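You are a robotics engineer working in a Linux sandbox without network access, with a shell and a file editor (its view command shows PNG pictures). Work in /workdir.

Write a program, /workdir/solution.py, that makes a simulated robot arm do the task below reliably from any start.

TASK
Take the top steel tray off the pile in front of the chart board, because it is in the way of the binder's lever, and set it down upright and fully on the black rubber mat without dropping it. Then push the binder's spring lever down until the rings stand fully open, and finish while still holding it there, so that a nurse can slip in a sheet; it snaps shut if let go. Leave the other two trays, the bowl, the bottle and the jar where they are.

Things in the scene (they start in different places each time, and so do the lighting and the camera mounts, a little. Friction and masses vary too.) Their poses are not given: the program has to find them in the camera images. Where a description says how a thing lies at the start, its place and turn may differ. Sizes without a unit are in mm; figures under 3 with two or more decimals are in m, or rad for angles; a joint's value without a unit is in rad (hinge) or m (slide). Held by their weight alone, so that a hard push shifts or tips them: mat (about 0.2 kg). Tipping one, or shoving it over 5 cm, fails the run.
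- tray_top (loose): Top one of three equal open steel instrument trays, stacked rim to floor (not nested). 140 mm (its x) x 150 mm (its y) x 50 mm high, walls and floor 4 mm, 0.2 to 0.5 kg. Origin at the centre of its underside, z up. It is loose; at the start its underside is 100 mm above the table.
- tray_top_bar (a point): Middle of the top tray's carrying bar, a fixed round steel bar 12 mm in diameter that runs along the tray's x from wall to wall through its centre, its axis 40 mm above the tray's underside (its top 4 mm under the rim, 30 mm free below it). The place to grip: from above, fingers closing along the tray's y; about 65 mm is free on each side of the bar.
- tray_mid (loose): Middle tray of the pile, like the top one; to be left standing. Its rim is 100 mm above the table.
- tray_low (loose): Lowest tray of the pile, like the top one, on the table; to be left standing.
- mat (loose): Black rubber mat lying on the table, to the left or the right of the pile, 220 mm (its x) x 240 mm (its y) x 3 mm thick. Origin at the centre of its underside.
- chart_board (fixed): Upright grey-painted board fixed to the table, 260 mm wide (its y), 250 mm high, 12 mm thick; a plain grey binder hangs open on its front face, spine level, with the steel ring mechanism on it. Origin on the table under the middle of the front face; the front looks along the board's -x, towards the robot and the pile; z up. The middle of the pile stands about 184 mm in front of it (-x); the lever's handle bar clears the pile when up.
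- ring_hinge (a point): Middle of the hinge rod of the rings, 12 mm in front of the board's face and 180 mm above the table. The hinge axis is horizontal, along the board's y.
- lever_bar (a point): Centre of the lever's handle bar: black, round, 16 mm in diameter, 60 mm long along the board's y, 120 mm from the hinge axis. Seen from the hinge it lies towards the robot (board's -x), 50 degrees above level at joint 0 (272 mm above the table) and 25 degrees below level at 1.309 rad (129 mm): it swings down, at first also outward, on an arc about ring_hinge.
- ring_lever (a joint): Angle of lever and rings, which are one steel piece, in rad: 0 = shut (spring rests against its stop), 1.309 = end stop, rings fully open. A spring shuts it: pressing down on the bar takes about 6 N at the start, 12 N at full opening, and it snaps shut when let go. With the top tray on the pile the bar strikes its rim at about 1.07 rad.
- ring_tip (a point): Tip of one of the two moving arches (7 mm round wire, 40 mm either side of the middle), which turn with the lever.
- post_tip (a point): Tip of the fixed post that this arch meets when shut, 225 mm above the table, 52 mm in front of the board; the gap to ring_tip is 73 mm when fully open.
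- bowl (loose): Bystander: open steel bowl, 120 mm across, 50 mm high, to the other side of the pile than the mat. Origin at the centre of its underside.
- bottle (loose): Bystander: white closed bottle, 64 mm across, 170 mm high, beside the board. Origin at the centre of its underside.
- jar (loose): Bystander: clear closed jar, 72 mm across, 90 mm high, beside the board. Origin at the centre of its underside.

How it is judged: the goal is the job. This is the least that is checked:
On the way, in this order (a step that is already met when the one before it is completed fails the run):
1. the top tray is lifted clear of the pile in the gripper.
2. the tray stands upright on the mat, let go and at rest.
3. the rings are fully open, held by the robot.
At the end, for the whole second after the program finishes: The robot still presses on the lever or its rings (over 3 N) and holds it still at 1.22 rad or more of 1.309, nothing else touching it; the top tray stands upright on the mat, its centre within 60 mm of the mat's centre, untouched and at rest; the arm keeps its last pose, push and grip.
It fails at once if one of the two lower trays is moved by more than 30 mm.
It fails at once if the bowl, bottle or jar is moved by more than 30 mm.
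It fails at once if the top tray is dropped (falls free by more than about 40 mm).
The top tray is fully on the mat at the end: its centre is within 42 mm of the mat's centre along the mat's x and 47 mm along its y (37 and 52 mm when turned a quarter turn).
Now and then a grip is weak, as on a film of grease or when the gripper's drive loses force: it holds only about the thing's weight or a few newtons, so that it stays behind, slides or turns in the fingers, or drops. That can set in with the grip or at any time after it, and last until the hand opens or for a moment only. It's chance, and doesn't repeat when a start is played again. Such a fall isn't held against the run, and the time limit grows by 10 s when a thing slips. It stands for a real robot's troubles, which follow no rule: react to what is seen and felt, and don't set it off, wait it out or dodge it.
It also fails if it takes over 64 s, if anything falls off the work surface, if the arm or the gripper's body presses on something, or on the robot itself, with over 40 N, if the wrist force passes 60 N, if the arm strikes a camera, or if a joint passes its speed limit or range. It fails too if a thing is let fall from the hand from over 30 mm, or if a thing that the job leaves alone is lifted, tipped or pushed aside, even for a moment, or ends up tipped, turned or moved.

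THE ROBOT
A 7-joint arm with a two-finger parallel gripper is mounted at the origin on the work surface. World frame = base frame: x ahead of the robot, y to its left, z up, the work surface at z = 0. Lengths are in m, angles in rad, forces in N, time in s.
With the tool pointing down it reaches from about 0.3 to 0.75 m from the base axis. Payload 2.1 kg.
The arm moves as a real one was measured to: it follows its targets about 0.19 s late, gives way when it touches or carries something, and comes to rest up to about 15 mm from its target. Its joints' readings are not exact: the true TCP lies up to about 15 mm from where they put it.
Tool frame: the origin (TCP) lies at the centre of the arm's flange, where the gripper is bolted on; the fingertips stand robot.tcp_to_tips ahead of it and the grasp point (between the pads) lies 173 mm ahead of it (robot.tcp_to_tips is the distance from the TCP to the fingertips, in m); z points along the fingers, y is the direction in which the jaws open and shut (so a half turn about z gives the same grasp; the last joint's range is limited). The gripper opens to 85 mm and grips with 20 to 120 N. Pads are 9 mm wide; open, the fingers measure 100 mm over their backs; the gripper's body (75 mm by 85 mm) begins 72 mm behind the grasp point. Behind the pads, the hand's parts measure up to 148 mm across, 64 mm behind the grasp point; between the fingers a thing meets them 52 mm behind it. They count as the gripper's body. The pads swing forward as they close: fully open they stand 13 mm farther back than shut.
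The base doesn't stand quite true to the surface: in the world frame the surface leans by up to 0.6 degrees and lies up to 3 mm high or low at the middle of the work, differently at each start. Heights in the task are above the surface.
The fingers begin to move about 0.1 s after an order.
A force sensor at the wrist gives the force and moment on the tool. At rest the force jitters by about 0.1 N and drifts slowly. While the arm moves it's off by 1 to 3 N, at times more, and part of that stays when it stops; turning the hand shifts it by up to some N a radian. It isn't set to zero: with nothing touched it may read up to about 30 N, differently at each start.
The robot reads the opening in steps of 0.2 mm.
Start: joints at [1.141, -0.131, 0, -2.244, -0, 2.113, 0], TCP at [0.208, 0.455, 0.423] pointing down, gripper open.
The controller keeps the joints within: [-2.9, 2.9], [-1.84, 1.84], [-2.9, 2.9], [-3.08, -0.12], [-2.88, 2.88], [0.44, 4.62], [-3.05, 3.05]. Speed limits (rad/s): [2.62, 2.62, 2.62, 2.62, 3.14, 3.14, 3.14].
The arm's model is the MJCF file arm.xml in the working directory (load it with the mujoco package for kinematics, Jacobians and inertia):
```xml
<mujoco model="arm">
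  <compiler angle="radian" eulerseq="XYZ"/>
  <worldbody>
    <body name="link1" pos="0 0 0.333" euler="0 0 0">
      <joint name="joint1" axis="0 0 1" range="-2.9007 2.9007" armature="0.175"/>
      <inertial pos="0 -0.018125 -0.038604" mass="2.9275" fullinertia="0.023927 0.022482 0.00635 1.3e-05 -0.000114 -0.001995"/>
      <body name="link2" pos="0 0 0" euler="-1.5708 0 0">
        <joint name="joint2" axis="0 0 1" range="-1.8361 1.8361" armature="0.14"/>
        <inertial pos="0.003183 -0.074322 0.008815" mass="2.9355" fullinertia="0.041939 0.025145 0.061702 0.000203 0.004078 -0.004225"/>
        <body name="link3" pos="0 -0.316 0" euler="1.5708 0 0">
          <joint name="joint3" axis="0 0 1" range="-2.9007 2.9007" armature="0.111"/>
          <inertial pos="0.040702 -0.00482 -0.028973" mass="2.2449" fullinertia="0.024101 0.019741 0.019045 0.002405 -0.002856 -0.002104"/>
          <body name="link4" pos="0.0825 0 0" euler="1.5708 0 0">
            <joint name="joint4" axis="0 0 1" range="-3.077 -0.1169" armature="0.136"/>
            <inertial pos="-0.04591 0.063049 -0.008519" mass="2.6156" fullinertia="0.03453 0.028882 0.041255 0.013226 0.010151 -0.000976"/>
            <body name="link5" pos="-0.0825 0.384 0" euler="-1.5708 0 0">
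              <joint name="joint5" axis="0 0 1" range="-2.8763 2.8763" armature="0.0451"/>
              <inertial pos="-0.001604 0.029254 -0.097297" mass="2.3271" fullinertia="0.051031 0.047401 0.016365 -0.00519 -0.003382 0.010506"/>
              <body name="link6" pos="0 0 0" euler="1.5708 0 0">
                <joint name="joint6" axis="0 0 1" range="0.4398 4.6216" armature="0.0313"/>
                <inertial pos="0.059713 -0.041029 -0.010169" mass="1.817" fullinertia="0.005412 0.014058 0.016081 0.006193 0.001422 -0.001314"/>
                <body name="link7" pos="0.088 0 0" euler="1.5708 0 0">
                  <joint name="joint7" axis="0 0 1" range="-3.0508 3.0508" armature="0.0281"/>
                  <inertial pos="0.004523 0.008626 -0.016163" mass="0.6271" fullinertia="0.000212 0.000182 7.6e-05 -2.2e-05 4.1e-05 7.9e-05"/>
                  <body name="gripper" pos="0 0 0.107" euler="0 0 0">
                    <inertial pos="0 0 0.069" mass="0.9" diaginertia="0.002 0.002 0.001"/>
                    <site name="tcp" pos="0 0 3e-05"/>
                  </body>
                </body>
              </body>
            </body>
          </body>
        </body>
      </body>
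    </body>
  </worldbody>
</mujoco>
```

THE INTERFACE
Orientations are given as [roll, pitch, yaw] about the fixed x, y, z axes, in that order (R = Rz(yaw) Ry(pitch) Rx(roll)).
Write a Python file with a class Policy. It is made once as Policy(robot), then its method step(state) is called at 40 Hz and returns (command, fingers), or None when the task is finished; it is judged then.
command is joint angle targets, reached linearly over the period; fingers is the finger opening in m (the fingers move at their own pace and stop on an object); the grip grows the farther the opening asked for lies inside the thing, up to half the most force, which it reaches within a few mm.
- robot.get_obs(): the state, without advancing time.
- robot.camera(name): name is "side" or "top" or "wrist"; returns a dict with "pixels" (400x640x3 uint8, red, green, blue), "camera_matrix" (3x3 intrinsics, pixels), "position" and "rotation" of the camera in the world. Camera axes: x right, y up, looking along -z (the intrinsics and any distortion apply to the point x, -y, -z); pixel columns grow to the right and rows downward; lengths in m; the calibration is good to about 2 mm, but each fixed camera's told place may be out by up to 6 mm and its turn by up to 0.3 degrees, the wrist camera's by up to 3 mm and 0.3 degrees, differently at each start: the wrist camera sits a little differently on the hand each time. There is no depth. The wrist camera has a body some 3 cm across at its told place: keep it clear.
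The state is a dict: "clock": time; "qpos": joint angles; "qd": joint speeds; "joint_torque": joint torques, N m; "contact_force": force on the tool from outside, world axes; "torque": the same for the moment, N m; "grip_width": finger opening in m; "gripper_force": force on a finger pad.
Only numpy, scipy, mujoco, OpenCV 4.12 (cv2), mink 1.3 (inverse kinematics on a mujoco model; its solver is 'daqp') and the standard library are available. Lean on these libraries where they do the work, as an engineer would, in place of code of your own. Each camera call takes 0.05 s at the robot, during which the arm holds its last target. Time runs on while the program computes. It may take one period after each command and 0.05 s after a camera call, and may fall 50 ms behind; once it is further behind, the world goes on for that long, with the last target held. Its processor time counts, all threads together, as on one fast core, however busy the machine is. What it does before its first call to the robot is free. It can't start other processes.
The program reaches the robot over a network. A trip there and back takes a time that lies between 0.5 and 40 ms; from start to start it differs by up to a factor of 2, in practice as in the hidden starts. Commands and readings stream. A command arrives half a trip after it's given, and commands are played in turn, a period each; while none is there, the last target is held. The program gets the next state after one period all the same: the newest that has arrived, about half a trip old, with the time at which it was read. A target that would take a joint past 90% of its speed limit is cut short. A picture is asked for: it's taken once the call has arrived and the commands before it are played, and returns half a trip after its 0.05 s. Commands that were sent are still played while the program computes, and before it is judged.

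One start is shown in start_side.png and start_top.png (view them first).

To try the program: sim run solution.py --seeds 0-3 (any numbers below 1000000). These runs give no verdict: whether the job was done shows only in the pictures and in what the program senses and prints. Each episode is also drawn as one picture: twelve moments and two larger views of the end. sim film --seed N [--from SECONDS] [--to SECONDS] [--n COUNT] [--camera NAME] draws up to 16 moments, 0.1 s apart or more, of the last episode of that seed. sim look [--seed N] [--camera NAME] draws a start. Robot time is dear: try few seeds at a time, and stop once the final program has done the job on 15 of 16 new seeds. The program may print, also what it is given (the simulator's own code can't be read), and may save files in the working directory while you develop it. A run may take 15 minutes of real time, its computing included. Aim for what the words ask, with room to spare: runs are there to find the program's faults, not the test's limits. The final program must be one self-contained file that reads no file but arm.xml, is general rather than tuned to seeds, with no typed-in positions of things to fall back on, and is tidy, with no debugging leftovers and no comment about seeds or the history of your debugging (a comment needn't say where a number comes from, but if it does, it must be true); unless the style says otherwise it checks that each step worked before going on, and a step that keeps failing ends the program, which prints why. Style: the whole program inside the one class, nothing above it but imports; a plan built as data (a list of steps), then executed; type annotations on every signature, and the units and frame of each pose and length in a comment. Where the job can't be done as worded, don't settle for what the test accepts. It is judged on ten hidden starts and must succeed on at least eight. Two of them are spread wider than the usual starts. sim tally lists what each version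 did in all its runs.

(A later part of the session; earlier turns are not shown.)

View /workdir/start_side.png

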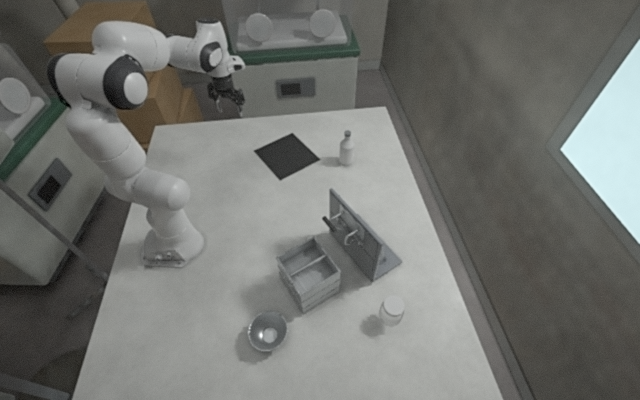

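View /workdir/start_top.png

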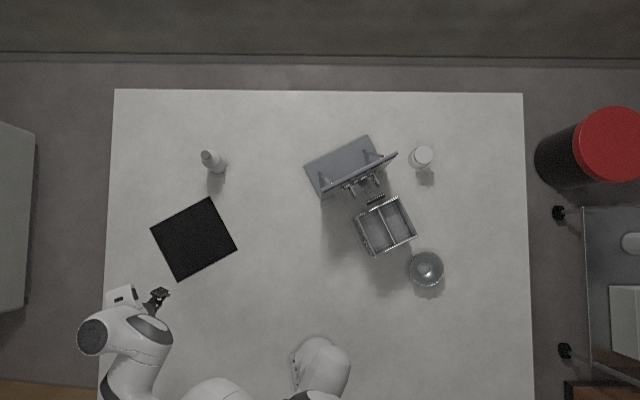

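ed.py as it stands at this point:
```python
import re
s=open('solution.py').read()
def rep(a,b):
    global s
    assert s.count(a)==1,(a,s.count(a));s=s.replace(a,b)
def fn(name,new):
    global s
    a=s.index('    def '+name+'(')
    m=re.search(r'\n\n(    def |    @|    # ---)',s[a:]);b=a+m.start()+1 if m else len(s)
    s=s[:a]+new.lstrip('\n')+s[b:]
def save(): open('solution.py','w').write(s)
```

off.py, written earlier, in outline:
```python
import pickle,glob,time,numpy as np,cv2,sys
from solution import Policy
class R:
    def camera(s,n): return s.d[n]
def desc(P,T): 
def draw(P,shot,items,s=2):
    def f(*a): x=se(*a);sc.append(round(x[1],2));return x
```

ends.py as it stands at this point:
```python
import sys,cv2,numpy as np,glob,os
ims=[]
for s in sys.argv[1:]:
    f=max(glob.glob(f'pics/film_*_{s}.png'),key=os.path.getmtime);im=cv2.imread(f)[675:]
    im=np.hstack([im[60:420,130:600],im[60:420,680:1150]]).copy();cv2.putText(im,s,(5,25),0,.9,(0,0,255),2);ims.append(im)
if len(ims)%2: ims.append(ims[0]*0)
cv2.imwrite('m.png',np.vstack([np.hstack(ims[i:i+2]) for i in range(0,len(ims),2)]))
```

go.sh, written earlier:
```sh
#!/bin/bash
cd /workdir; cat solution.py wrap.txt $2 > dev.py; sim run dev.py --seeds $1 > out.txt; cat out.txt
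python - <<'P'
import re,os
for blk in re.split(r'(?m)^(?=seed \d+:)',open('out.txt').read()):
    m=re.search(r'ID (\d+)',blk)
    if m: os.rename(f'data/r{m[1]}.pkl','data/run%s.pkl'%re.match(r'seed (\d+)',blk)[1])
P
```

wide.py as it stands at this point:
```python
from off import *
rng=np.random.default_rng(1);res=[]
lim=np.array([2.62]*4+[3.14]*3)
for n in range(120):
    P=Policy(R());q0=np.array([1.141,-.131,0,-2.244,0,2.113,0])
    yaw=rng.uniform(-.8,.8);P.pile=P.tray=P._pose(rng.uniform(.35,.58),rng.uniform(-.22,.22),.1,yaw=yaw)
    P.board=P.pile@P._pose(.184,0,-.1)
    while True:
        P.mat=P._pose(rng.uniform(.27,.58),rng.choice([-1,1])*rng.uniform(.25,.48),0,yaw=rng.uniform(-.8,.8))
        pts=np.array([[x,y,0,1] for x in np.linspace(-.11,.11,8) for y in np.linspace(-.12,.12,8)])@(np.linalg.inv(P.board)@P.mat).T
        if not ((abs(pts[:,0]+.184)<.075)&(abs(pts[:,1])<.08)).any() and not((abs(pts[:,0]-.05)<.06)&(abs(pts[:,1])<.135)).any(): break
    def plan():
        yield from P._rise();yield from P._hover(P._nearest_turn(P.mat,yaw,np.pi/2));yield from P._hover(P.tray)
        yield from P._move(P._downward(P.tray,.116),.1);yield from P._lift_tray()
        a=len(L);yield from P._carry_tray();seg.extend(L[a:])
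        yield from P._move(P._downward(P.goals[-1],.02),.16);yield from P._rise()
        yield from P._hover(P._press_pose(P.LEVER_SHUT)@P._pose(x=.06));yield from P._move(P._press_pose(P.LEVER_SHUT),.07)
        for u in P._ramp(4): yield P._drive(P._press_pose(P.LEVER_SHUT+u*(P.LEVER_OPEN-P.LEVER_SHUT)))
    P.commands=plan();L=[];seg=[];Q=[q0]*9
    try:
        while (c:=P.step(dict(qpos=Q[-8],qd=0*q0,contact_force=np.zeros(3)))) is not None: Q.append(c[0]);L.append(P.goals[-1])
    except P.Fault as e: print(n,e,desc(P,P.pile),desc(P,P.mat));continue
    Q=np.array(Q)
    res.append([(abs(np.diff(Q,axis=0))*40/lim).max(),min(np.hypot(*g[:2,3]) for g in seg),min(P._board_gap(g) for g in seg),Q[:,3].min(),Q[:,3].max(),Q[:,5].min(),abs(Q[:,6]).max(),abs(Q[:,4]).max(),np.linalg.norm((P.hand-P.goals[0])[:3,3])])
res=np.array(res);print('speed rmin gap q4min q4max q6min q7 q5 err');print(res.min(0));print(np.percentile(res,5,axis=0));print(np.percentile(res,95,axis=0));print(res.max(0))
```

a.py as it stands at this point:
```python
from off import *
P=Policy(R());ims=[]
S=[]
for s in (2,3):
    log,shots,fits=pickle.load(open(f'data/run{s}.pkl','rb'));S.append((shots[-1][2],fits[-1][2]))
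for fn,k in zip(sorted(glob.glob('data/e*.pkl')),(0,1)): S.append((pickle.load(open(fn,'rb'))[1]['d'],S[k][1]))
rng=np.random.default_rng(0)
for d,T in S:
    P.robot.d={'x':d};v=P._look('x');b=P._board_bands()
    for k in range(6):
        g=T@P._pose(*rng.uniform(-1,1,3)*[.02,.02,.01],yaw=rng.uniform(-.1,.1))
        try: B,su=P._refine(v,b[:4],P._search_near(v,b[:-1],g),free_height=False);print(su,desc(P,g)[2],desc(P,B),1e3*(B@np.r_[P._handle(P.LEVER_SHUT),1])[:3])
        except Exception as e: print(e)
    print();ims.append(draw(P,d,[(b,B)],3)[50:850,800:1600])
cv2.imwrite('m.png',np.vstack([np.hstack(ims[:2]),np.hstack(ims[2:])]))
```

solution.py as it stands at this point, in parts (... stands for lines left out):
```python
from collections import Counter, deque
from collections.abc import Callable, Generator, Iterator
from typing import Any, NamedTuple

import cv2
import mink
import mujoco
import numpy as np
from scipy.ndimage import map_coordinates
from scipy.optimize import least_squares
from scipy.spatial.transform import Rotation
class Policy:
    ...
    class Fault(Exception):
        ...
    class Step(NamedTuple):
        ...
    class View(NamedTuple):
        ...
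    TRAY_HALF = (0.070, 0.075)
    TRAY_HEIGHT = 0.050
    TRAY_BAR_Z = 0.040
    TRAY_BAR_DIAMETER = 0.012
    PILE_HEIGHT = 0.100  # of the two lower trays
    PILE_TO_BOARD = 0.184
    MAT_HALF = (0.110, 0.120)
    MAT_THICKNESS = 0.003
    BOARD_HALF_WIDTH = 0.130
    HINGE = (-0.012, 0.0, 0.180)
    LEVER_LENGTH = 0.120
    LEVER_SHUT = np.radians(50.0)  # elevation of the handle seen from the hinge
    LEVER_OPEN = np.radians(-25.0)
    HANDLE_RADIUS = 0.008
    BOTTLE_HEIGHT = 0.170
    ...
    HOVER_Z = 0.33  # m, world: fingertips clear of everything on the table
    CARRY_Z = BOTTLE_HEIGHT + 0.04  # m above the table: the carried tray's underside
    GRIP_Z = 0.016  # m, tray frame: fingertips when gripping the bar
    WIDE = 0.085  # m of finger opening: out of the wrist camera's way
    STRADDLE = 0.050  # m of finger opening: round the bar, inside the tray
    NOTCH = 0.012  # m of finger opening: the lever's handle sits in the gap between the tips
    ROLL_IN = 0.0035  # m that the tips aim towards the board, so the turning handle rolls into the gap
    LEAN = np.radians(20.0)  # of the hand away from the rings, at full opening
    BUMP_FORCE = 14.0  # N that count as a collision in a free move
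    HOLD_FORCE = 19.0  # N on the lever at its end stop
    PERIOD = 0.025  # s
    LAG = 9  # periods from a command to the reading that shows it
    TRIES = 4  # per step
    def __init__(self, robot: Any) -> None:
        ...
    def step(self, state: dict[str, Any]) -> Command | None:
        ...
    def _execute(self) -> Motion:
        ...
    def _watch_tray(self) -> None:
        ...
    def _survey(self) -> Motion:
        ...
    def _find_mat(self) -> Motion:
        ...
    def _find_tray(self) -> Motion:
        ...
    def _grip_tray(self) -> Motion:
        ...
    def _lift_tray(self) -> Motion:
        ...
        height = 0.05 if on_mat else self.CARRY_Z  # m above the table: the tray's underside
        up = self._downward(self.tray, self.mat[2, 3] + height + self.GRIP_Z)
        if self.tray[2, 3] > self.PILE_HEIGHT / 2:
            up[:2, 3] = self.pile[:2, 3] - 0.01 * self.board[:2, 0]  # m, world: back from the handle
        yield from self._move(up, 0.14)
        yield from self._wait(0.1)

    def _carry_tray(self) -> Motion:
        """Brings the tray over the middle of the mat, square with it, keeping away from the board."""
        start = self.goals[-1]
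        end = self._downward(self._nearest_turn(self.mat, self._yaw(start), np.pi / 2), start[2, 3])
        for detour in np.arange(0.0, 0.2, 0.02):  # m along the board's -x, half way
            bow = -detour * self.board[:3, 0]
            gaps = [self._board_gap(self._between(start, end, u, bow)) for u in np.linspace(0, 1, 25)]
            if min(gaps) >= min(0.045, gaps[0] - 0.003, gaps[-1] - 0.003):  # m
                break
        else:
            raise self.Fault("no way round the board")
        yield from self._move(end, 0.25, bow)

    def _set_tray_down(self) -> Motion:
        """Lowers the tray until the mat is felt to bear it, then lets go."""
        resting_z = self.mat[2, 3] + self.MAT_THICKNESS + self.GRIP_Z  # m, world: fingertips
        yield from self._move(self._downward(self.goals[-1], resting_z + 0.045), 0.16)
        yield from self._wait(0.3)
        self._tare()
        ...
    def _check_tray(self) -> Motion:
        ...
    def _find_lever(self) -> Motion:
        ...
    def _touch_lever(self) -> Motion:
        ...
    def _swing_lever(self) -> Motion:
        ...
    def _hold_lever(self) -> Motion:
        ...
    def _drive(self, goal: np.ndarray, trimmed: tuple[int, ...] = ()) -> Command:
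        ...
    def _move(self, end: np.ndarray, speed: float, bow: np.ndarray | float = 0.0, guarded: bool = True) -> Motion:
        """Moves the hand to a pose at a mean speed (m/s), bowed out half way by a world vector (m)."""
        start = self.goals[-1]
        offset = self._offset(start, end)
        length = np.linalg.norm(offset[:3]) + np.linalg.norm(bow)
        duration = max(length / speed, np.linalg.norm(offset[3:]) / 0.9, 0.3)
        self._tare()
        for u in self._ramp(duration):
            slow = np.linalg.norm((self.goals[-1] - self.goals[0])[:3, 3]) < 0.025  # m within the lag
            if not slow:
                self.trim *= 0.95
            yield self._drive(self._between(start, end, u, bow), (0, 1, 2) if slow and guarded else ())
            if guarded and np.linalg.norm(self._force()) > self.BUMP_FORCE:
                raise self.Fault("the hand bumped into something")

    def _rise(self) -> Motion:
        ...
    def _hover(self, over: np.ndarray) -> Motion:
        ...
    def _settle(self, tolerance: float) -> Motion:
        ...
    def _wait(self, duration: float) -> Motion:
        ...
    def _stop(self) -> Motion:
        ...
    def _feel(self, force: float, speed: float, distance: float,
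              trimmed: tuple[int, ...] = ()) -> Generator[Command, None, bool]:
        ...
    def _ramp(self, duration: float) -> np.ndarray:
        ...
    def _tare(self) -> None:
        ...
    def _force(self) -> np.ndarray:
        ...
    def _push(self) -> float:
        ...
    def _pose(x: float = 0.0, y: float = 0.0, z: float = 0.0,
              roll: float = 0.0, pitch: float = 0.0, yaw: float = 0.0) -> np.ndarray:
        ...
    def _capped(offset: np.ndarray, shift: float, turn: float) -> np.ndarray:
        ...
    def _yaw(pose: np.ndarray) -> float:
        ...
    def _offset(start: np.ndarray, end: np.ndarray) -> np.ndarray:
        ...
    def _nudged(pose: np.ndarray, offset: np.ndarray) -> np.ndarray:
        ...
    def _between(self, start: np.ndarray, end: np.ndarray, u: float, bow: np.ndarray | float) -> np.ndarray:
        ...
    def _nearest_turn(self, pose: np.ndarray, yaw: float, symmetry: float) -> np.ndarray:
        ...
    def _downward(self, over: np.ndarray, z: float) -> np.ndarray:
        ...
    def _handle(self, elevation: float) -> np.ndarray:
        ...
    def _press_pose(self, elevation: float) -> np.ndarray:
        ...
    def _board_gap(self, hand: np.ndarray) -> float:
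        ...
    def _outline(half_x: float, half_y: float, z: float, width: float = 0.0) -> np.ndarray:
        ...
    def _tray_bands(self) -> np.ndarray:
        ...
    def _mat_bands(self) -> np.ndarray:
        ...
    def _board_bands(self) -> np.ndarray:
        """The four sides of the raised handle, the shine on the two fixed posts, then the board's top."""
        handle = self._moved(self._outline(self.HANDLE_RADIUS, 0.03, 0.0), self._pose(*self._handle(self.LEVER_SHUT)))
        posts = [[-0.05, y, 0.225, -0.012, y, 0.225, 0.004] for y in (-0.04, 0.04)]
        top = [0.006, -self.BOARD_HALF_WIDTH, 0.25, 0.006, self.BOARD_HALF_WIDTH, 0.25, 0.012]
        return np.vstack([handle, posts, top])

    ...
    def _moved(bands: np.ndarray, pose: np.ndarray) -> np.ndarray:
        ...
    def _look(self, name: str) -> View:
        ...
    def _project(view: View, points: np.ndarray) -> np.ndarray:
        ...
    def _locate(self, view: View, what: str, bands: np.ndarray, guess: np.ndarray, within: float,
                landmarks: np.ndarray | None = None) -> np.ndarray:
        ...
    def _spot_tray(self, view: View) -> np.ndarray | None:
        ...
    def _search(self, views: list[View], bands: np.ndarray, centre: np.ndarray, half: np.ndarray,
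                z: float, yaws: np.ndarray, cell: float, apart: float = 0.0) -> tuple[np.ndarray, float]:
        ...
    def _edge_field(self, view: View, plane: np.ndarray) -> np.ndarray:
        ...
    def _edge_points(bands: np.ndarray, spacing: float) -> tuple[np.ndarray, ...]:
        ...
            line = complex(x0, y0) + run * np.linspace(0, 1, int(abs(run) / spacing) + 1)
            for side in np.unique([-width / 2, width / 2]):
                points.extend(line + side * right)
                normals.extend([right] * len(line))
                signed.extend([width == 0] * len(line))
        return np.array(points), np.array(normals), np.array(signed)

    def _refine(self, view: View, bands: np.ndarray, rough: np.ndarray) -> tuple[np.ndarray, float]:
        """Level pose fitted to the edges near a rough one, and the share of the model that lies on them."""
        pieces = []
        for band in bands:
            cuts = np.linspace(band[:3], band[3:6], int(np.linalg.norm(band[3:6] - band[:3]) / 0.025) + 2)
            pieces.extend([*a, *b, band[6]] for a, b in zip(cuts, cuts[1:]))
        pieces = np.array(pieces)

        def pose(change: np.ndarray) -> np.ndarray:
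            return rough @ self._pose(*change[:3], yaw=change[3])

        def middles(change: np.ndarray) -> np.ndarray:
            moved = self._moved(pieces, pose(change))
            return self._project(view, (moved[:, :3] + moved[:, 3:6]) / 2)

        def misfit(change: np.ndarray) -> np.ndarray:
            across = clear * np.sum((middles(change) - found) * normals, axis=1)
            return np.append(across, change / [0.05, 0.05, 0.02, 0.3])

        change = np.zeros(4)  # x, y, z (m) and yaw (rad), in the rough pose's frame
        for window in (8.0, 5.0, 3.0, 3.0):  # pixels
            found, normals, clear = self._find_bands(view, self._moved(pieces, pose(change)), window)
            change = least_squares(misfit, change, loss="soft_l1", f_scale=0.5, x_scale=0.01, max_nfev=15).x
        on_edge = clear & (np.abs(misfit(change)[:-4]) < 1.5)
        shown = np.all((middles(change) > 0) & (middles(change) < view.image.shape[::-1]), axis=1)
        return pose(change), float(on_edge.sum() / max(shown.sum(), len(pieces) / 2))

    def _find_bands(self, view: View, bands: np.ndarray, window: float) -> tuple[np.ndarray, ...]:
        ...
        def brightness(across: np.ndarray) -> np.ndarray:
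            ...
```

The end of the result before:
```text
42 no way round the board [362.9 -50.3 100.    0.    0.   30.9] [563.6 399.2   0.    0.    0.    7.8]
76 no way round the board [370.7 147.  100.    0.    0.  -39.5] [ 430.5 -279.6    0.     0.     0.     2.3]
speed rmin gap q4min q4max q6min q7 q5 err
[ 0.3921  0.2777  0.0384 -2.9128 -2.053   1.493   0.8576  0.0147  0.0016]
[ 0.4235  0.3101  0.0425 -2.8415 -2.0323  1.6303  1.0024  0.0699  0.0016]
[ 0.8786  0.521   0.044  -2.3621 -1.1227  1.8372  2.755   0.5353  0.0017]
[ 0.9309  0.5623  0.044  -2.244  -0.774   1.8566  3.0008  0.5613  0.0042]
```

```bash
cd /workdir; python - <<'E'
from ed import *
rep("""        duration = max(length / speed, np.linalg.norm(offset[3:]) / 0.9, 0.3)
""","""        swing = np.arctan2(end[1, 3], end[0, 3]) - np.arctan2(start[1, 3], start[0, 3])  # rad, about the base
        duration = max(length / speed, abs(swing) / 0.7, abs(swing - offset[5]) / 0.9, 0.3)
""")
fn('_carry_tray','''
    def _carry_tray(self) -> Motion:
        """Brings the tray over the middle of the mat, square with it, keeping away from the board."""
        start = self.goals[-1]
        end = self._downward(self._nearest_turn(self.mat, self._yaw(start), np.pi / 2), start[2, 3])
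        for margin, detour in product((0.045, 0.025), np.arange(0.0, 0.21, 0.02)):  # m
            bow = -detour * self.board[:3, 0]  # m, world: away from the board's face
            gaps = [self._board_gap(self._between(start, end, u, bow)) for u in np.linspace(0, 1, 25)]
            if min(gaps) >= min(margin, gaps[0] - 0.003, gaps[-1] - 0.003):
                break
        else:
            raise self.Fault("no way round the board")
        yield from self._move(end, 0.25, bow)
''')
rep("from typing import","from itertools import product\nfrom typing import")
save()
E
python wide.py; ./go.sh 20-25 | grep -v -e '0.1 survey' -e drawn -e ID
```

```text
42 no way round the board [362.9 -50.3 100.    0.    0.   30.9] [563.6 399.2   0.    0.    0.    7.8]
76 no way round the board [370.7 147.  100.    0.    0.  -39.5] [ 430.5 -279.6    0.     0.     0.     2.3]
speed rmin gap q4min q4max q6min q7 q5 err
[ 0.4492  0.2777  0.0384 -2.9128 -2.053   1.493   0.8575  0.0147  0.0016]
[ 0.5169  0.3101  0.0425 -2.8414 -2.0322  1.6303  1.0023  0.0706  0.0016]
[ 0.5967  0.521   0.044  -2.3621 -1.1227  1.8372  2.7548  0.5352  0.0016]
[ 0.8749  0.5623  0.044  -2.244  -0.774   1.8566  3.0008  0.5613  0.0042]
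seed 20: ran (34.99 s, 2.95 s of it while the program computed)
  peaks (forces smoothed over 0.04 s; joint_speed as a share of its limit): {'wrist_N': 21.36, 'joint_speed': 0.55}
  printed:
       fit 4 [ 315.7 -414.4    4. ] -30.2 sup 1.00
    6.4 find mat [0. 0. 0.] w 85.0 gf 0
       fit 5 [ 480.6 -116.2  109.3] 11.3 sup 0.90
    8.4 find tray [0. 0. 0.] w 85.0 gf 0
       fit 5 [ 479.6 -113.2  108.5] 12.0 sup 0.93
    12.1 grip tray [-0.1  0.  -0.1] w 8.5 gf 59
    13.0 lift tray [ 0.2 -0.2 -1.7] w 8.5 gf 59
    14.3 carry tray [-2.  -1.6 -2.3] w 8.5 gf 59
    17.9 set tray down [ 2.2 -2.1 -6.5] w 50.0 gf 0
       fit 5 [ 312.9 -419.    18.2] -30.1 sup 0.83
       fit 4 [ 315.7 -414.3    3.5] -30.2 sup 1.00
       on mat [-0. -5. 15.]
    19.9 check tray [0. 0. 0.] w 85.0 gf 0
       fit 4 [659.7 -72.4   5. ] 8.5 sup 1.00
    23.0 find lever [0. 0. 0.] w 85.0 gf 0
       board z 6.1
    27.5 touch lever [-0.8  0.2  3.1] w 12.1 gf 2
    31.5 swing lever [-7.   1.3 10.1] w 12.1 gf 6
    33.7 hold lever [-12.6   1.   17.2] w 12.1 gf 10
    Done: the tray is on the mat and the rings are held open.
    end [-1.   1.4  3.2]
seed 21: ran (34.8 s, 2.99 s of it while the program computed)
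  peaks (forces smoothed over 0.04 s; joint_speed as a share of its limit): {'wrist_N': 21.55, 'joint_speed': 0.53}
  printed:
       fit 4 [ 357.4 -247.7    5.7] 11.0 sup 1.00
    5.9 find mat [0. 0. 0.] w 85.0 gf 0
       fit 5 [582.6  59.1 107.9] -40.6 sup 0.97
    8.1 find tray [0. 0. 0.] w 85.0 gf 0
       fit 5 [580.7  60.9 108.4] -40.1 sup 0.90
    11.8 grip tray [0.1 0.1 0.7] w 8.5 gf 59
    12.7 lift tray [-1.  -0.  -2.5] w 8.5 gf 59
    14.4 carry tray [-0.5 -1.3 -1.9] w 8.5 gf 58
    18.0 set tray down [ 3.6 -2.8 -7.7] w 50.0 gf 0
       fit 5 [ 355.3 -249.6   20.9] -79.2 sup 1.00
       fit 4 [ 356.6 -247.8    4.7] 11.0 sup 1.00
       on mat [-2. -2. 16.]
    20.1 check tray [0. 0. 0.] w 85.0 gf 0
       fit 4 [715.2 -67.3   5.1] -38.5 sup 1.00
    22.9 find lever [0. 0. 0.] w 85.0 gf 0
       board z 6.0
    26.9 touch lever [-0.7  0.2  3.1] w 12.1 gf 1
    30.9 swing lever [-7.4  5.4  8.8] w 12.1 gf 7
    33.5 hold lever [-11.9   6.9  16.8] w 12.1 gf 10
    Done: the tray is on the mat and the rings are held open.
    end [-3.9  7.6  1.3]
seed 22: ran (36.68 s, 2.98 s of it while the program computed)
  peaks (forces smoothed over 0.04 s; joint_speed as a share of its limit): {'wrist_N': 21.87, 'joint_speed': 0.54}
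  printed:
       fit 4 [ 415.3 -436.5   -1. ] -10.0 sup 1.00
    6.7 find mat [0. 0. 0.] w 85.0 gf 0
       fit 5 [494.7  22.6 103.5] -11.7 sup 0.97
    9.2 find tray [0. 0. 0.] w 85.0 gf 0
       fit 5 [493.2  25.  103.9] -11.3 sup 0.90
    12.9 grip tray [ 0.  -0.4 -0.1] w 8.7 gf 59
    13.8 lift tray [ 0.1  1.7 -1.7] w 8.7 gf 58
    15.7 carry tray [-0.3 -2.8 -2.4] w 8.7 gf 58
    19.5 set tray down [ 1.8 -2.6 -5.9] w 50.0 gf 0
       fit 5 [ 409.  -440.6   16.6] -10.6 sup 0.97
       fit 4 [ 414.9 -436.3   -1.1] -9.8 sup 1.00
       on mat [-5. -5. 18.]
    21.9 check tray [0. 0. 0.] w 85.0 gf 0
       fit 4 [667.7 -36.4   0.4] -13.6 sup 1.00
    25.8 find lever [0. 0. 0.] w 85.0 gf 0
       board z 3.3
    29.3 touch lever [-1.3 -0.3  3.8] w 12.1 gf 2
    33.3 swing lever [-8.1  2.2  9.2] w 12.1 gf 6
    35.4 hold lever [-13.5   3.6  16.9] w 12.1 gf 10
    Done: the tray is on the mat and the rings are held open.
    end [-5.   5.4  1.9]
seed 23: ran (35.05 s, 3.05 s of it while the program computed)
  peaks (forces smoothed over 0.04 s; joint_speed as a share of its limit): {'wrist_N': 22.42, 'joint_speed': 0.55}
  printed:
       fit 4 [377.3 405.4   4.1] 32.2 sup 1.00
    5.5 find mat [0. 0. 0.] w 85.0 gf 0
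       fit 5 [497.1 138.9 112.3] -26.6 sup 1.00
    8.1 find tray [0. 0. 0.] w 85.0 gf 0
       fit 5 [494.8 141.  110.7] -26.3 sup 0.97
    11.7 grip tray [-0.2 -0.1  0.6] w 8.5 gf 59
    12.5 lift tray [ 0.5 -0.1 -1.4] w 8.5 gf 59
    13.7 carry tray [-1.5  1.4 -4.9] w 8.5 gf 59
    17.5 set tray down [ 3.4  2.7 -6. ] w 50.0 gf 0
       fit 5 [383.8 402.   18.3] -57.7 sup 0.97
       fit 4 [377.2 404.9   3.8] 32.3 sup 1.00
       on mat [ 4. -6. 15.]
    19.5 check tray [0. 0. 0.] w 85.0 gf 0
       fit 4 [649.5  50.2  15.1] -26.1 sup 0.50
    22.1 s: 'find lever' failed: the lever is not to be seen where it should be
       fit 4 [649.4  49.5  15.7] -26.4 sup 0.88
    23.5 find lever [0. 0. 0.] w 85.0 gf 0
       board z 6.9
    27.6 touch lever [-0.9  0.   3. ] w 12.1 gf 2
    31.6 swing lever [-6.8  2.6  9.1] w 12.1 gf 6
    33.7 hold lever [-13.3   4.4  17.4] w 12.1 gf 10
    Done: the tray is on the mat and the rings are held open.
    end [-4.6  4.8  2.2]
seed 24: ran (36.71 s, 2.73 s of it while the program computed)
  peaks (forces smoothed over 0.04 s; joint_speed as a share of its limit): {'wrist_N': 21.25, 'joint_speed': 0.55}
  printed:
       fit 4 [ 501.  -423.    -2.5] 13.2 sup 1.00
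    6.3 find mat [0. 0. 0.] w 85.0 gf 0
       fit 5 [487.4 -32.2 106.3] -28.0 sup 1.00
    9.0 find tray [0. 0. 0.] w 85.0 gf 0
       fit 5 [486.6 -28.2 105.1] -27.7 sup 0.93
    12.5 grip tray [-0.1 -0.4  0.6] w 8.7 gf 59
    13.3 lift tray [ 0.1 -0.1 -2.8] w 8.7 gf 58
    15.1 carry tray [ 0.8 -0.5 -2.2] w 8.7 gf 58
    19.0 set tray down [ 2.9 -2.8 -5.6] w 50.0 gf 0
       fit 5 [ 494.3 -432.9   15.3] 11.8 sup 1.00
       fit 4 [ 500.2 -422.9   -3.5] 13.2 sup 1.00
       on mat [-8. -8. 19.]
    21.4 check tray [0. 0. 0.] w 85.0 gf 0
       fit 4 [ 649.1 -112.2    2.5] -26.5 sup 1.00
    25.8 find lever [0. 0. 0.] w 85.0 gf 0
       board z 4.7
    29.4 touch lever [-1.  -0.   3.8] w 12.1 gf 2
    33.4 swing lever [-6.   4.9  9.5] w 12.1 gf 6
    35.4 hold lever [-11.4   6.7  16.9] w 12.1 gf 10
    Done: the tray is on the mat and the rings are held open.
    end [-7.1  3.3  2.2]
seed 25: ran (36.73 s, 2.81 s of it while the program computed)
  peaks (forces smoothed over 0.04 s; joint_speed as a share of its limit): {'wrist_N': 20.67, 'joint_speed': 0.57}
  printed:
       fit 4 [ 513.4 -470.4    2.7] -12.3 sup 1.00
    6.5 find mat [0. 0. 0.] w 85.0 gf 0
       fit 5 [536.3 -90.5 106.7] 4.7 sup 1.00
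    9.0 find tray [0. 0. 0.] w 85.0 gf 0
       fit 5 [535.6 -87.5 105.5] 4.8 sup 0.97
    12.7 grip tray [-0.7 -0.1  0.8] w 8.7 gf 59
    13.5 lift tray [ 0.4  0.1 -2.3] w 8.7 gf 59
    15.0 carry tray [ 1.  -0.7 -2.6] w 8.7 gf 58
    19.0 set tray down [ 2.4 -2.5 -6.2] w 50.0 gf 0
       fit 5 [ 506.7 -477.3   17.4] -12.8 sup 1.00
       fit 4 [ 513.3 -470.6    1.6] -12.4 sup 1.00
       on mat [-5. -8. 16.]
    21.4 check tray [0. 0. 0.] w 85.0 gf 0
       fit 4 [721.6 -67.9   2.6] 3.0 sup 1.00
    24.6 find lever [0. 0. 0.] w 85.0 gf 0
       board z 2.6
    29.2 touch lever [-1.   0.2  3.3] w 12.1 gf 2
    33.2 swing lever [-6.1  2.8  9.9] w 12.1 gf 6
    35.4 hold lever [-10.9   2.4  17.5] w 12.1 gf 10
    Done: the tray is on the mat and the rings are held open.
    end [-2.5  0.5  1. ]
6 run
```

```bash
cd /workdir; python - <<'E'
from ed import *
rep("""        for margin, detour in product((0.045, 0.025), np.arange(0.0, 0.21, 0.02)):  # m
            bow = -detour * self.board[:3, 0]  # m, world: away from the board's face
""","""        away = self._pose(yaw=np.arctan2(*(end - start)[1::-1, 3]))[:3, 1]  # world: square to the path
        away *= np.sign(away @ (start - self.board)[:3, 3])
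        for margin, detour in product((0.045, 0.025), np.arange(0.0, 0.21, 0.02)):  # m
            bow = detour * away
""")
rep("away = self._pose(yaw=np.arctan2(*(end - start)[1::-1, 3]))[:3, 1]  # world: square to the path",
"dx, dy = (end - start)[:2, 3]  # m, world\n        away = self._pose(yaw=np.arctan2(dy, dx))[:3, 1]  # world: square to the path, away from the board")
save()
E
python wide.py
cat > a.py <<'E'
from off import *
P=Policy(R());ims=[]
for s in (23,9,20,21,22,24,25):
    log,shots,fits=pickle.load(open(f'data/run{s}.pkl','rb'))
    for j,b,T,su in fits:
        if shots[j][0]=='find lever':
            d=shots[j][2];P.robot.d={'x':d};v=P._look('x');c=P._project(v,(T@np.r_[P._handle(P.LEVER_SHUT),1])[:3]).astype(int)*6
            ims.append(draw(P,d,[(b,T)],6)[c[1]-350:c[1]+350,c[0]-120:c[0]+120])
cv2.imwrite('m.png',np.hstack(ims))
E
python a.py
```

View /workdir/m.png

```text
speed rmin gap q4min q4max q6min q7 q5 err
[ 0.4492  0.259   0.0407 -2.9128 -2.053   1.493   0.8575  0.0147  0.0016]
[ 0.5207  0.3019  0.0427 -2.8482 -2.0313  1.6306  1.0033  0.0721  0.0016]
[ 0.6046  0.5205  0.044  -2.3666 -1.1235  1.837   2.7667  0.5351  0.0016]
[ 0.8749  0.5624  0.044  -2.244  -0.774   1.8566  3.0008  0.5613  0.0057]
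```

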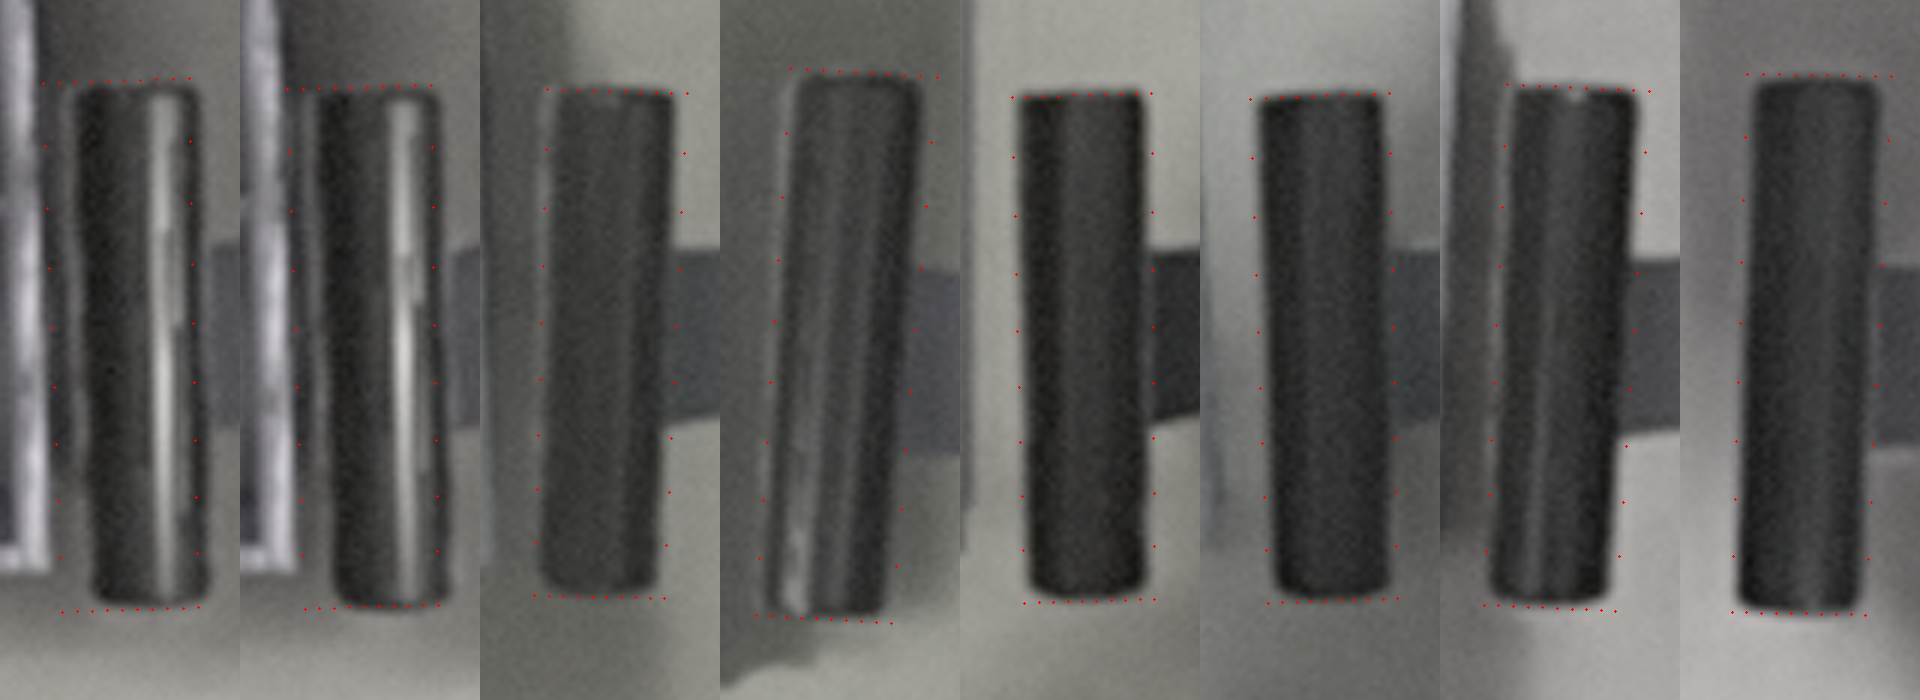

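```bash
cd /workdir; python - <<'E'
from ed import *
rep("""    def _refine(self, view: View, bands: np.ndarray, rough: np.ndarray) -> tuple[np.ndarray, float]:
        \"\"\"Level pose fitted to the edges near a rough one, and the share of the model that lies on them.\"\"\"
""","""    def _refine(self, view: View, bands: np.ndarray, rough: np.ndarray) -> tuple[np.ndarray, float]:
        \"\"\"Level pose fitted to the edges near a rough one, and the share of the model that lies on them.\"\"\"
        size = np.ptp(self._project(view, self._moved(bands, rough)[:, :3]), axis=0).min()  # pixels
""")
rep("for window in (8.0, 5.0, 3.0, 3.0):  # pixels","for window in np.minimum([8.0, 5.0, 3.0, 3.0], max(size / 12, 2.5)):  # pixels, less on a slim, shiny thing")
rep("""        handle = self._moved(self._outline(self.HANDLE_RADIUS, 0.03, 0.0), self._pose(*self._handle(self.LEVER_SHUT)))
""","""        outline = self._outline(0.93 * self.HANDLE_RADIUS, 0.03, 0.0)  # the round handle looks a little slimmer
        handle = self._moved(outline, self._pose(*self._handle(self.LEVER_SHUT)))
""")
save()
E
cat > a.py <<'E'
from off import *
P=Policy(R());ims=[];rng=np.random.default_rng(0)
for s in (23,3,2,5,6,9,11,12,13,14,20,21,22,24,25):
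    log,shots,fits=pickle.load(open(f'data/run{s}.pkl','rb'))
    for j,_,T,su in fits:
        if shots[j][0]=='find lever':
            d=shots[j][2];P.robot.d={'x':d};v=P._look('x');b=P._board_bands();H=[];S=[]
            for k in range(10):
                g=T@P._pose(*rng.uniform(-1,1,2)*.02,yaw=rng.uniform(-.1,.1));g[2,3]=log[-1][6][2,3]+rng.uniform(-.005,.009)
                ro,_=P._search([v],b[:6],g[:2,3],np.full(2,.04),g[2,3],P._yaw(g)+np.radians(np.arange(-12,13,2)),.0016)
                B,su=P._refine(v,b[:4],ro);S.append(su)
                H.append(np.r_[(np.linalg.inv(T)@B@np.r_[P._handle(P.LEVER_SHUT),1])[:2]*1e3-P._handle(P.LEVER_SHUT)[:2]*1e3,np.degrees(P._yaw(B)-P._yaw(T))])
            print(s,np.mean(H,0).round(1),np.ptp(H,axis=0).round(1),min(S))
            c=P._project(v,(T@np.r_[P._handle(P.LEVER_SHUT),1])[:3]).astype(int)*6
            ims.append(draw(P,d,[(b[:4],B)],6)[c[1]-350:c[1]+350,c[0]-120:c[0]+120])
cv2.imwrite('m.png',np.vstack([np.hstack(ims[:8]),np.hstack(ims[8:16])]))
E
python a.py
```

View /workdir/m.png

```text
23 [ 2.5 -0.6  0.4] [0.1 0.1 0.3] 1.0
23 [ 2.4 -1.   0.7] [0.4 4.3 0.2] 0.875
3 [ 0.   0.8 -0.9] [0.1 0.1 0.2] 1.0
2 [-0.2  0.9 -0.5] [0.1 0.1 0.5] 1.0
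5 [-0.1  0.   0.1] [0.1 0.1 0.3] 1.0
6 [-0.   0.2 -0.1] [0.1 0.2 0.2] 1.0
9 [-0.1  0.2 -0.1] [0.1 0.2 0.3] 1.0
11 [-0.   0.1  0.1] [0.1 0.1 0.3] 1.0
12 [-0.   0.  -0.1] [0.1 0.1 0.3] 1.0
13 [-0.1  0.1 -0.1] [0.1 0.1 0.1] 1.0
14 [ 0.   0.  -0.2] [0.1 0.1 0.2] 1.0
20 [ 0.5 -0.  -0.1] [6.  0.1 1.1] 0.75
21 [-0.1  0.2  0.3] [0.1 0.2 0.2] 1.0
22 [-0.   0.1 -0.1] [0.1 0.1 0.2] 1.0
24 [-0.   0.   0.2] [0.1 0.1 0.2] 1.0
25 [-0.1 -0.  -0.1] [0.1 0.1 0.3] 1.0
```

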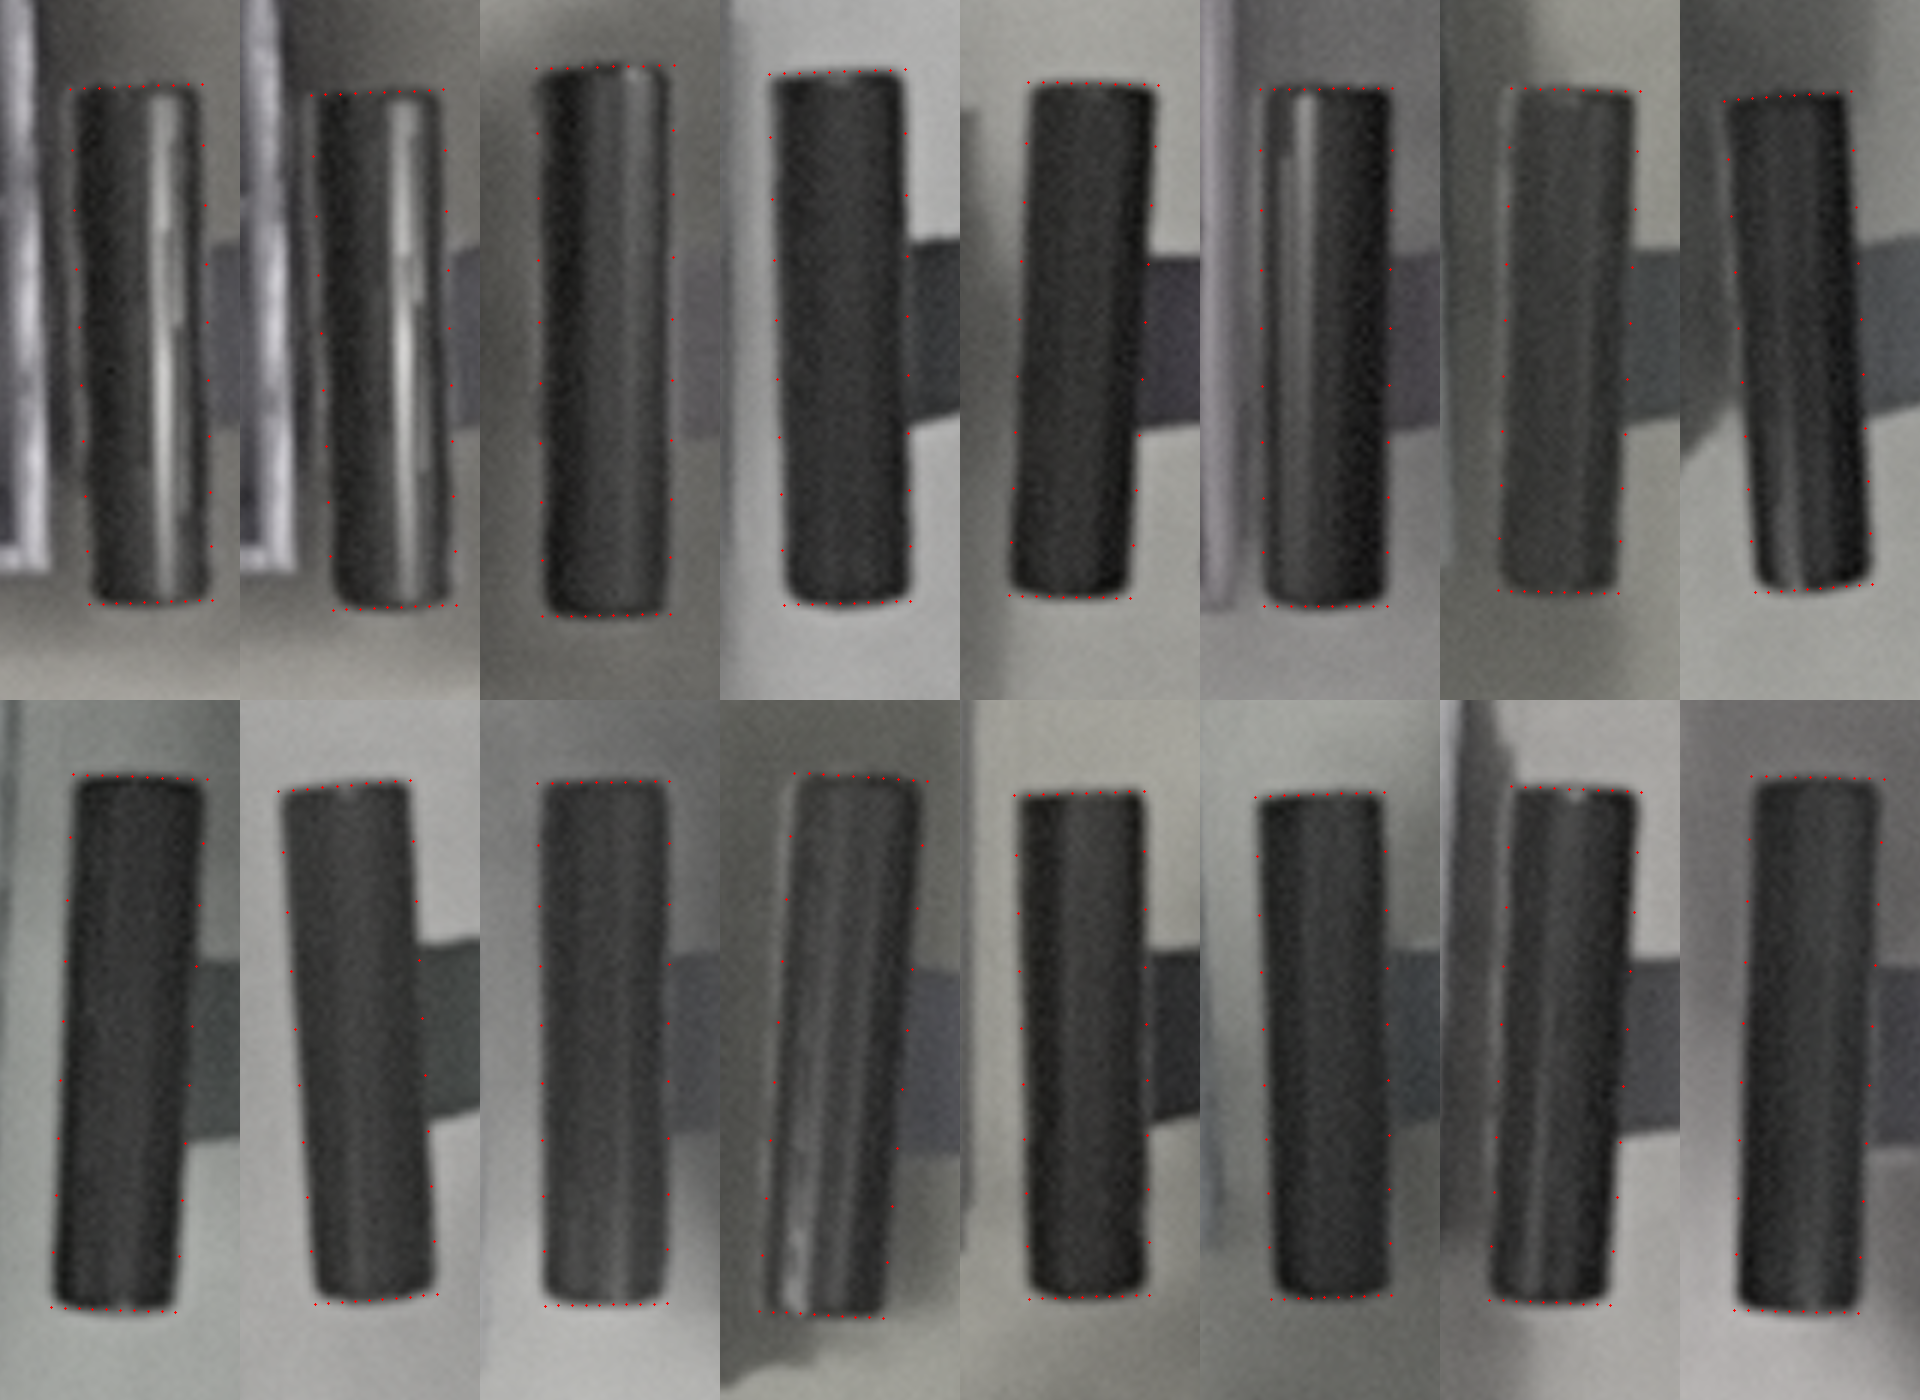

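```bash
cd /workdir; cat > drop.txt <<'E'

Logged=Policy
class Policy(Logged):
    n=0;done=False;miss=False
    def step(s,st):
        if s.cur=='find lever' and s.shots[-1][0]=='find lever' and not s.miss: s.miss=True
        c=super().step(st)
        if c is None: return c
        left=s.mat[1,3]>0
        if not s.done and ((left and s.cur=='lift tray' and s.hand[2,3]>.18) or (not left and s.cur=='set tray down' and s.hand[2,3]<.19) or s.n):
            s.n+=1
            if s.n==1: print('INJECT drop',st['clock'])
            if s.n<7: return c[0],0.022
            s.done=True
        return c
    def _touch_lever(s):
        if not hasattr(s,'once'):
            s.once=1;dx=-.014 if s.mat[1,3]>0 else .013;print('INJECT miss',dx);s.board=s.board@s._pose(x=dx)
        yield from super()._touch_lever()
E
./go.sh 7-8 drop.txt | grep -v -e '0.1 survey' -e ID; python ends.py 7 8
```

View /workdir/m.png

```text
seed 7: ran (39.34 s, 3.6 s of it while the program computed)
  peaks (forces smoothed over 0.04 s; joint_speed as a share of its limit): {'wrist_N': 21.87, 'joint_speed': 0.48}
  printed:
       fit 4 [409.8 392.3   7.1] 10.1 sup 1.00
    4.2 find mat [0. 0. 0.] w 85.0 gf 0
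       fit 5 [488.8 142.6 110.9] 8.1 sup 1.00
    6.3 find tray [0. 0. 0.] w 85.0 gf 0
       fit 5 [486.2 144.2 109.5] 8.2 sup 0.97
    9.9 grip tray [-0.5  0.1  0.6] w 8.5 gf 59
    INJECT drop 10.5167
    10.7 lift tray [-1.1  0.4  1.5] w 20.6 gf 0
    10.9 s: 'carry tray' failed: the tray slipped out of the fingers
       fit 5 [494.2 140.5 110.2] 9.9 sup 0.97
       fit 5 [663.5 150.5  50. ] -80.0 sup 0.45
    12.4 find tray [0. 0. 0.] w 85.0 gf 0
       fit 5 [491.2 142.3 110.4] 10.2 sup 0.86
    16.7 grip tray [ 0.2 -0.2 -0. ] w 8.5 gf 59
    17.6 lift tray [-0.2  0.4 -2.2] w 8.5 gf 59
    18.6 carry tray [-0.6  2.4 -0.6] w 8.5 gf 59
    22.3 set tray down [ 2.3  3.1 -7.9] w 50.0 gf 0
       fit 5 [417.4 385.4  18.7] 10.7 sup 0.97
       fit 4 [409.9 391.5   7.4] 10.3 sup 1.00
       on mat [ 6. -7. 11.]
    24.2 check tray [0. 0. 0.] w 85.0 gf 0
       fit 4 [670.3 149.    9. ] 6.0 sup 1.00
    26.8 find lever [0. 0. 0.] w 85.0 gf 0
    INJECT miss -0.014
       board z 8.4
    31.3 touch lever [-1.4 -0.4  3.3] w 12.1 gf 1
    35.3 swing lever [-8.2 -0.2  8.4] w 12.1 gf 6
    38.0 hold lever [-14.2  -1.4  16.5] w 12.1 gf 11
    Done: the tray is on the mat and the rings are held open.
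    end [-3.9  5.1  6.5]
seed 8: ran (32.48 s, 2.91 s of it while the program computed)
  peaks (forces smoothed over 0.04 s; joint_speed as a share of its limit): {'wrist_N': 19.5, 'joint_speed': 0.55}
  printed:
       fit 4 [ 474.1 -322.2    0.5] -3.4 sup 1.00
    6.2 find mat [0. 0. 0.] w 85.0 gf 0
       fit 5 [532.8 161.1 107.4] -5.9 sup 0.97
    8.6 find tray [0. 0. 0.] w 85.0 gf 0
       fit 5 [530.8 162.8 106.8] -5.8 sup 0.90
    12.3 grip tray [-0.4 -0.3 -0. ] w 8.5 gf 59
    13.1 lift tray [ 0.7  0.  -1.8] w 8.5 gf 59
    15.0 carry tray [-1.  -1.  -0.9] w 8.5 gf 59
    INJECT drop 15.6083
    16.0 s: 'set tray down' failed: the tray slipped out of the fingers
       fit 5 [ 479.2 -326.3   15.6] -9.9 sup 0.97
       fit 4 [ 474.4 -321.6    0.6] -3.5 sup 1.00
       on mat [ 5. -4. 15.]
    18.1 check tray [0. 0. 0.] w 85.0 gf 0
       fit 4 [708.1 146.2   4.3] -5.7 sup 1.00
    22.0 find lever [0. 0. 0.] w 85.0 gf 0
    INJECT miss 0.013
       board z 1.4
    26.4 touch lever [ 0.5 -0.2  3. ] w 12.1 gf 1
    30.4 swing lever [-5.9  0.2 15. ] w 12.1 gf 8
    31.2 hold lever [-8.4  0.7 17.8] w 12.1 gf 10
    Done: the tray is on the mat and the rings are held open.
    end [-7.  -6.2 -6.4]
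seed 7 drawn, picture: /workdir/pics/film_37_7.png
seed 8 drawn, picture: /workdir/pics/film_37_8.png
2 run
```

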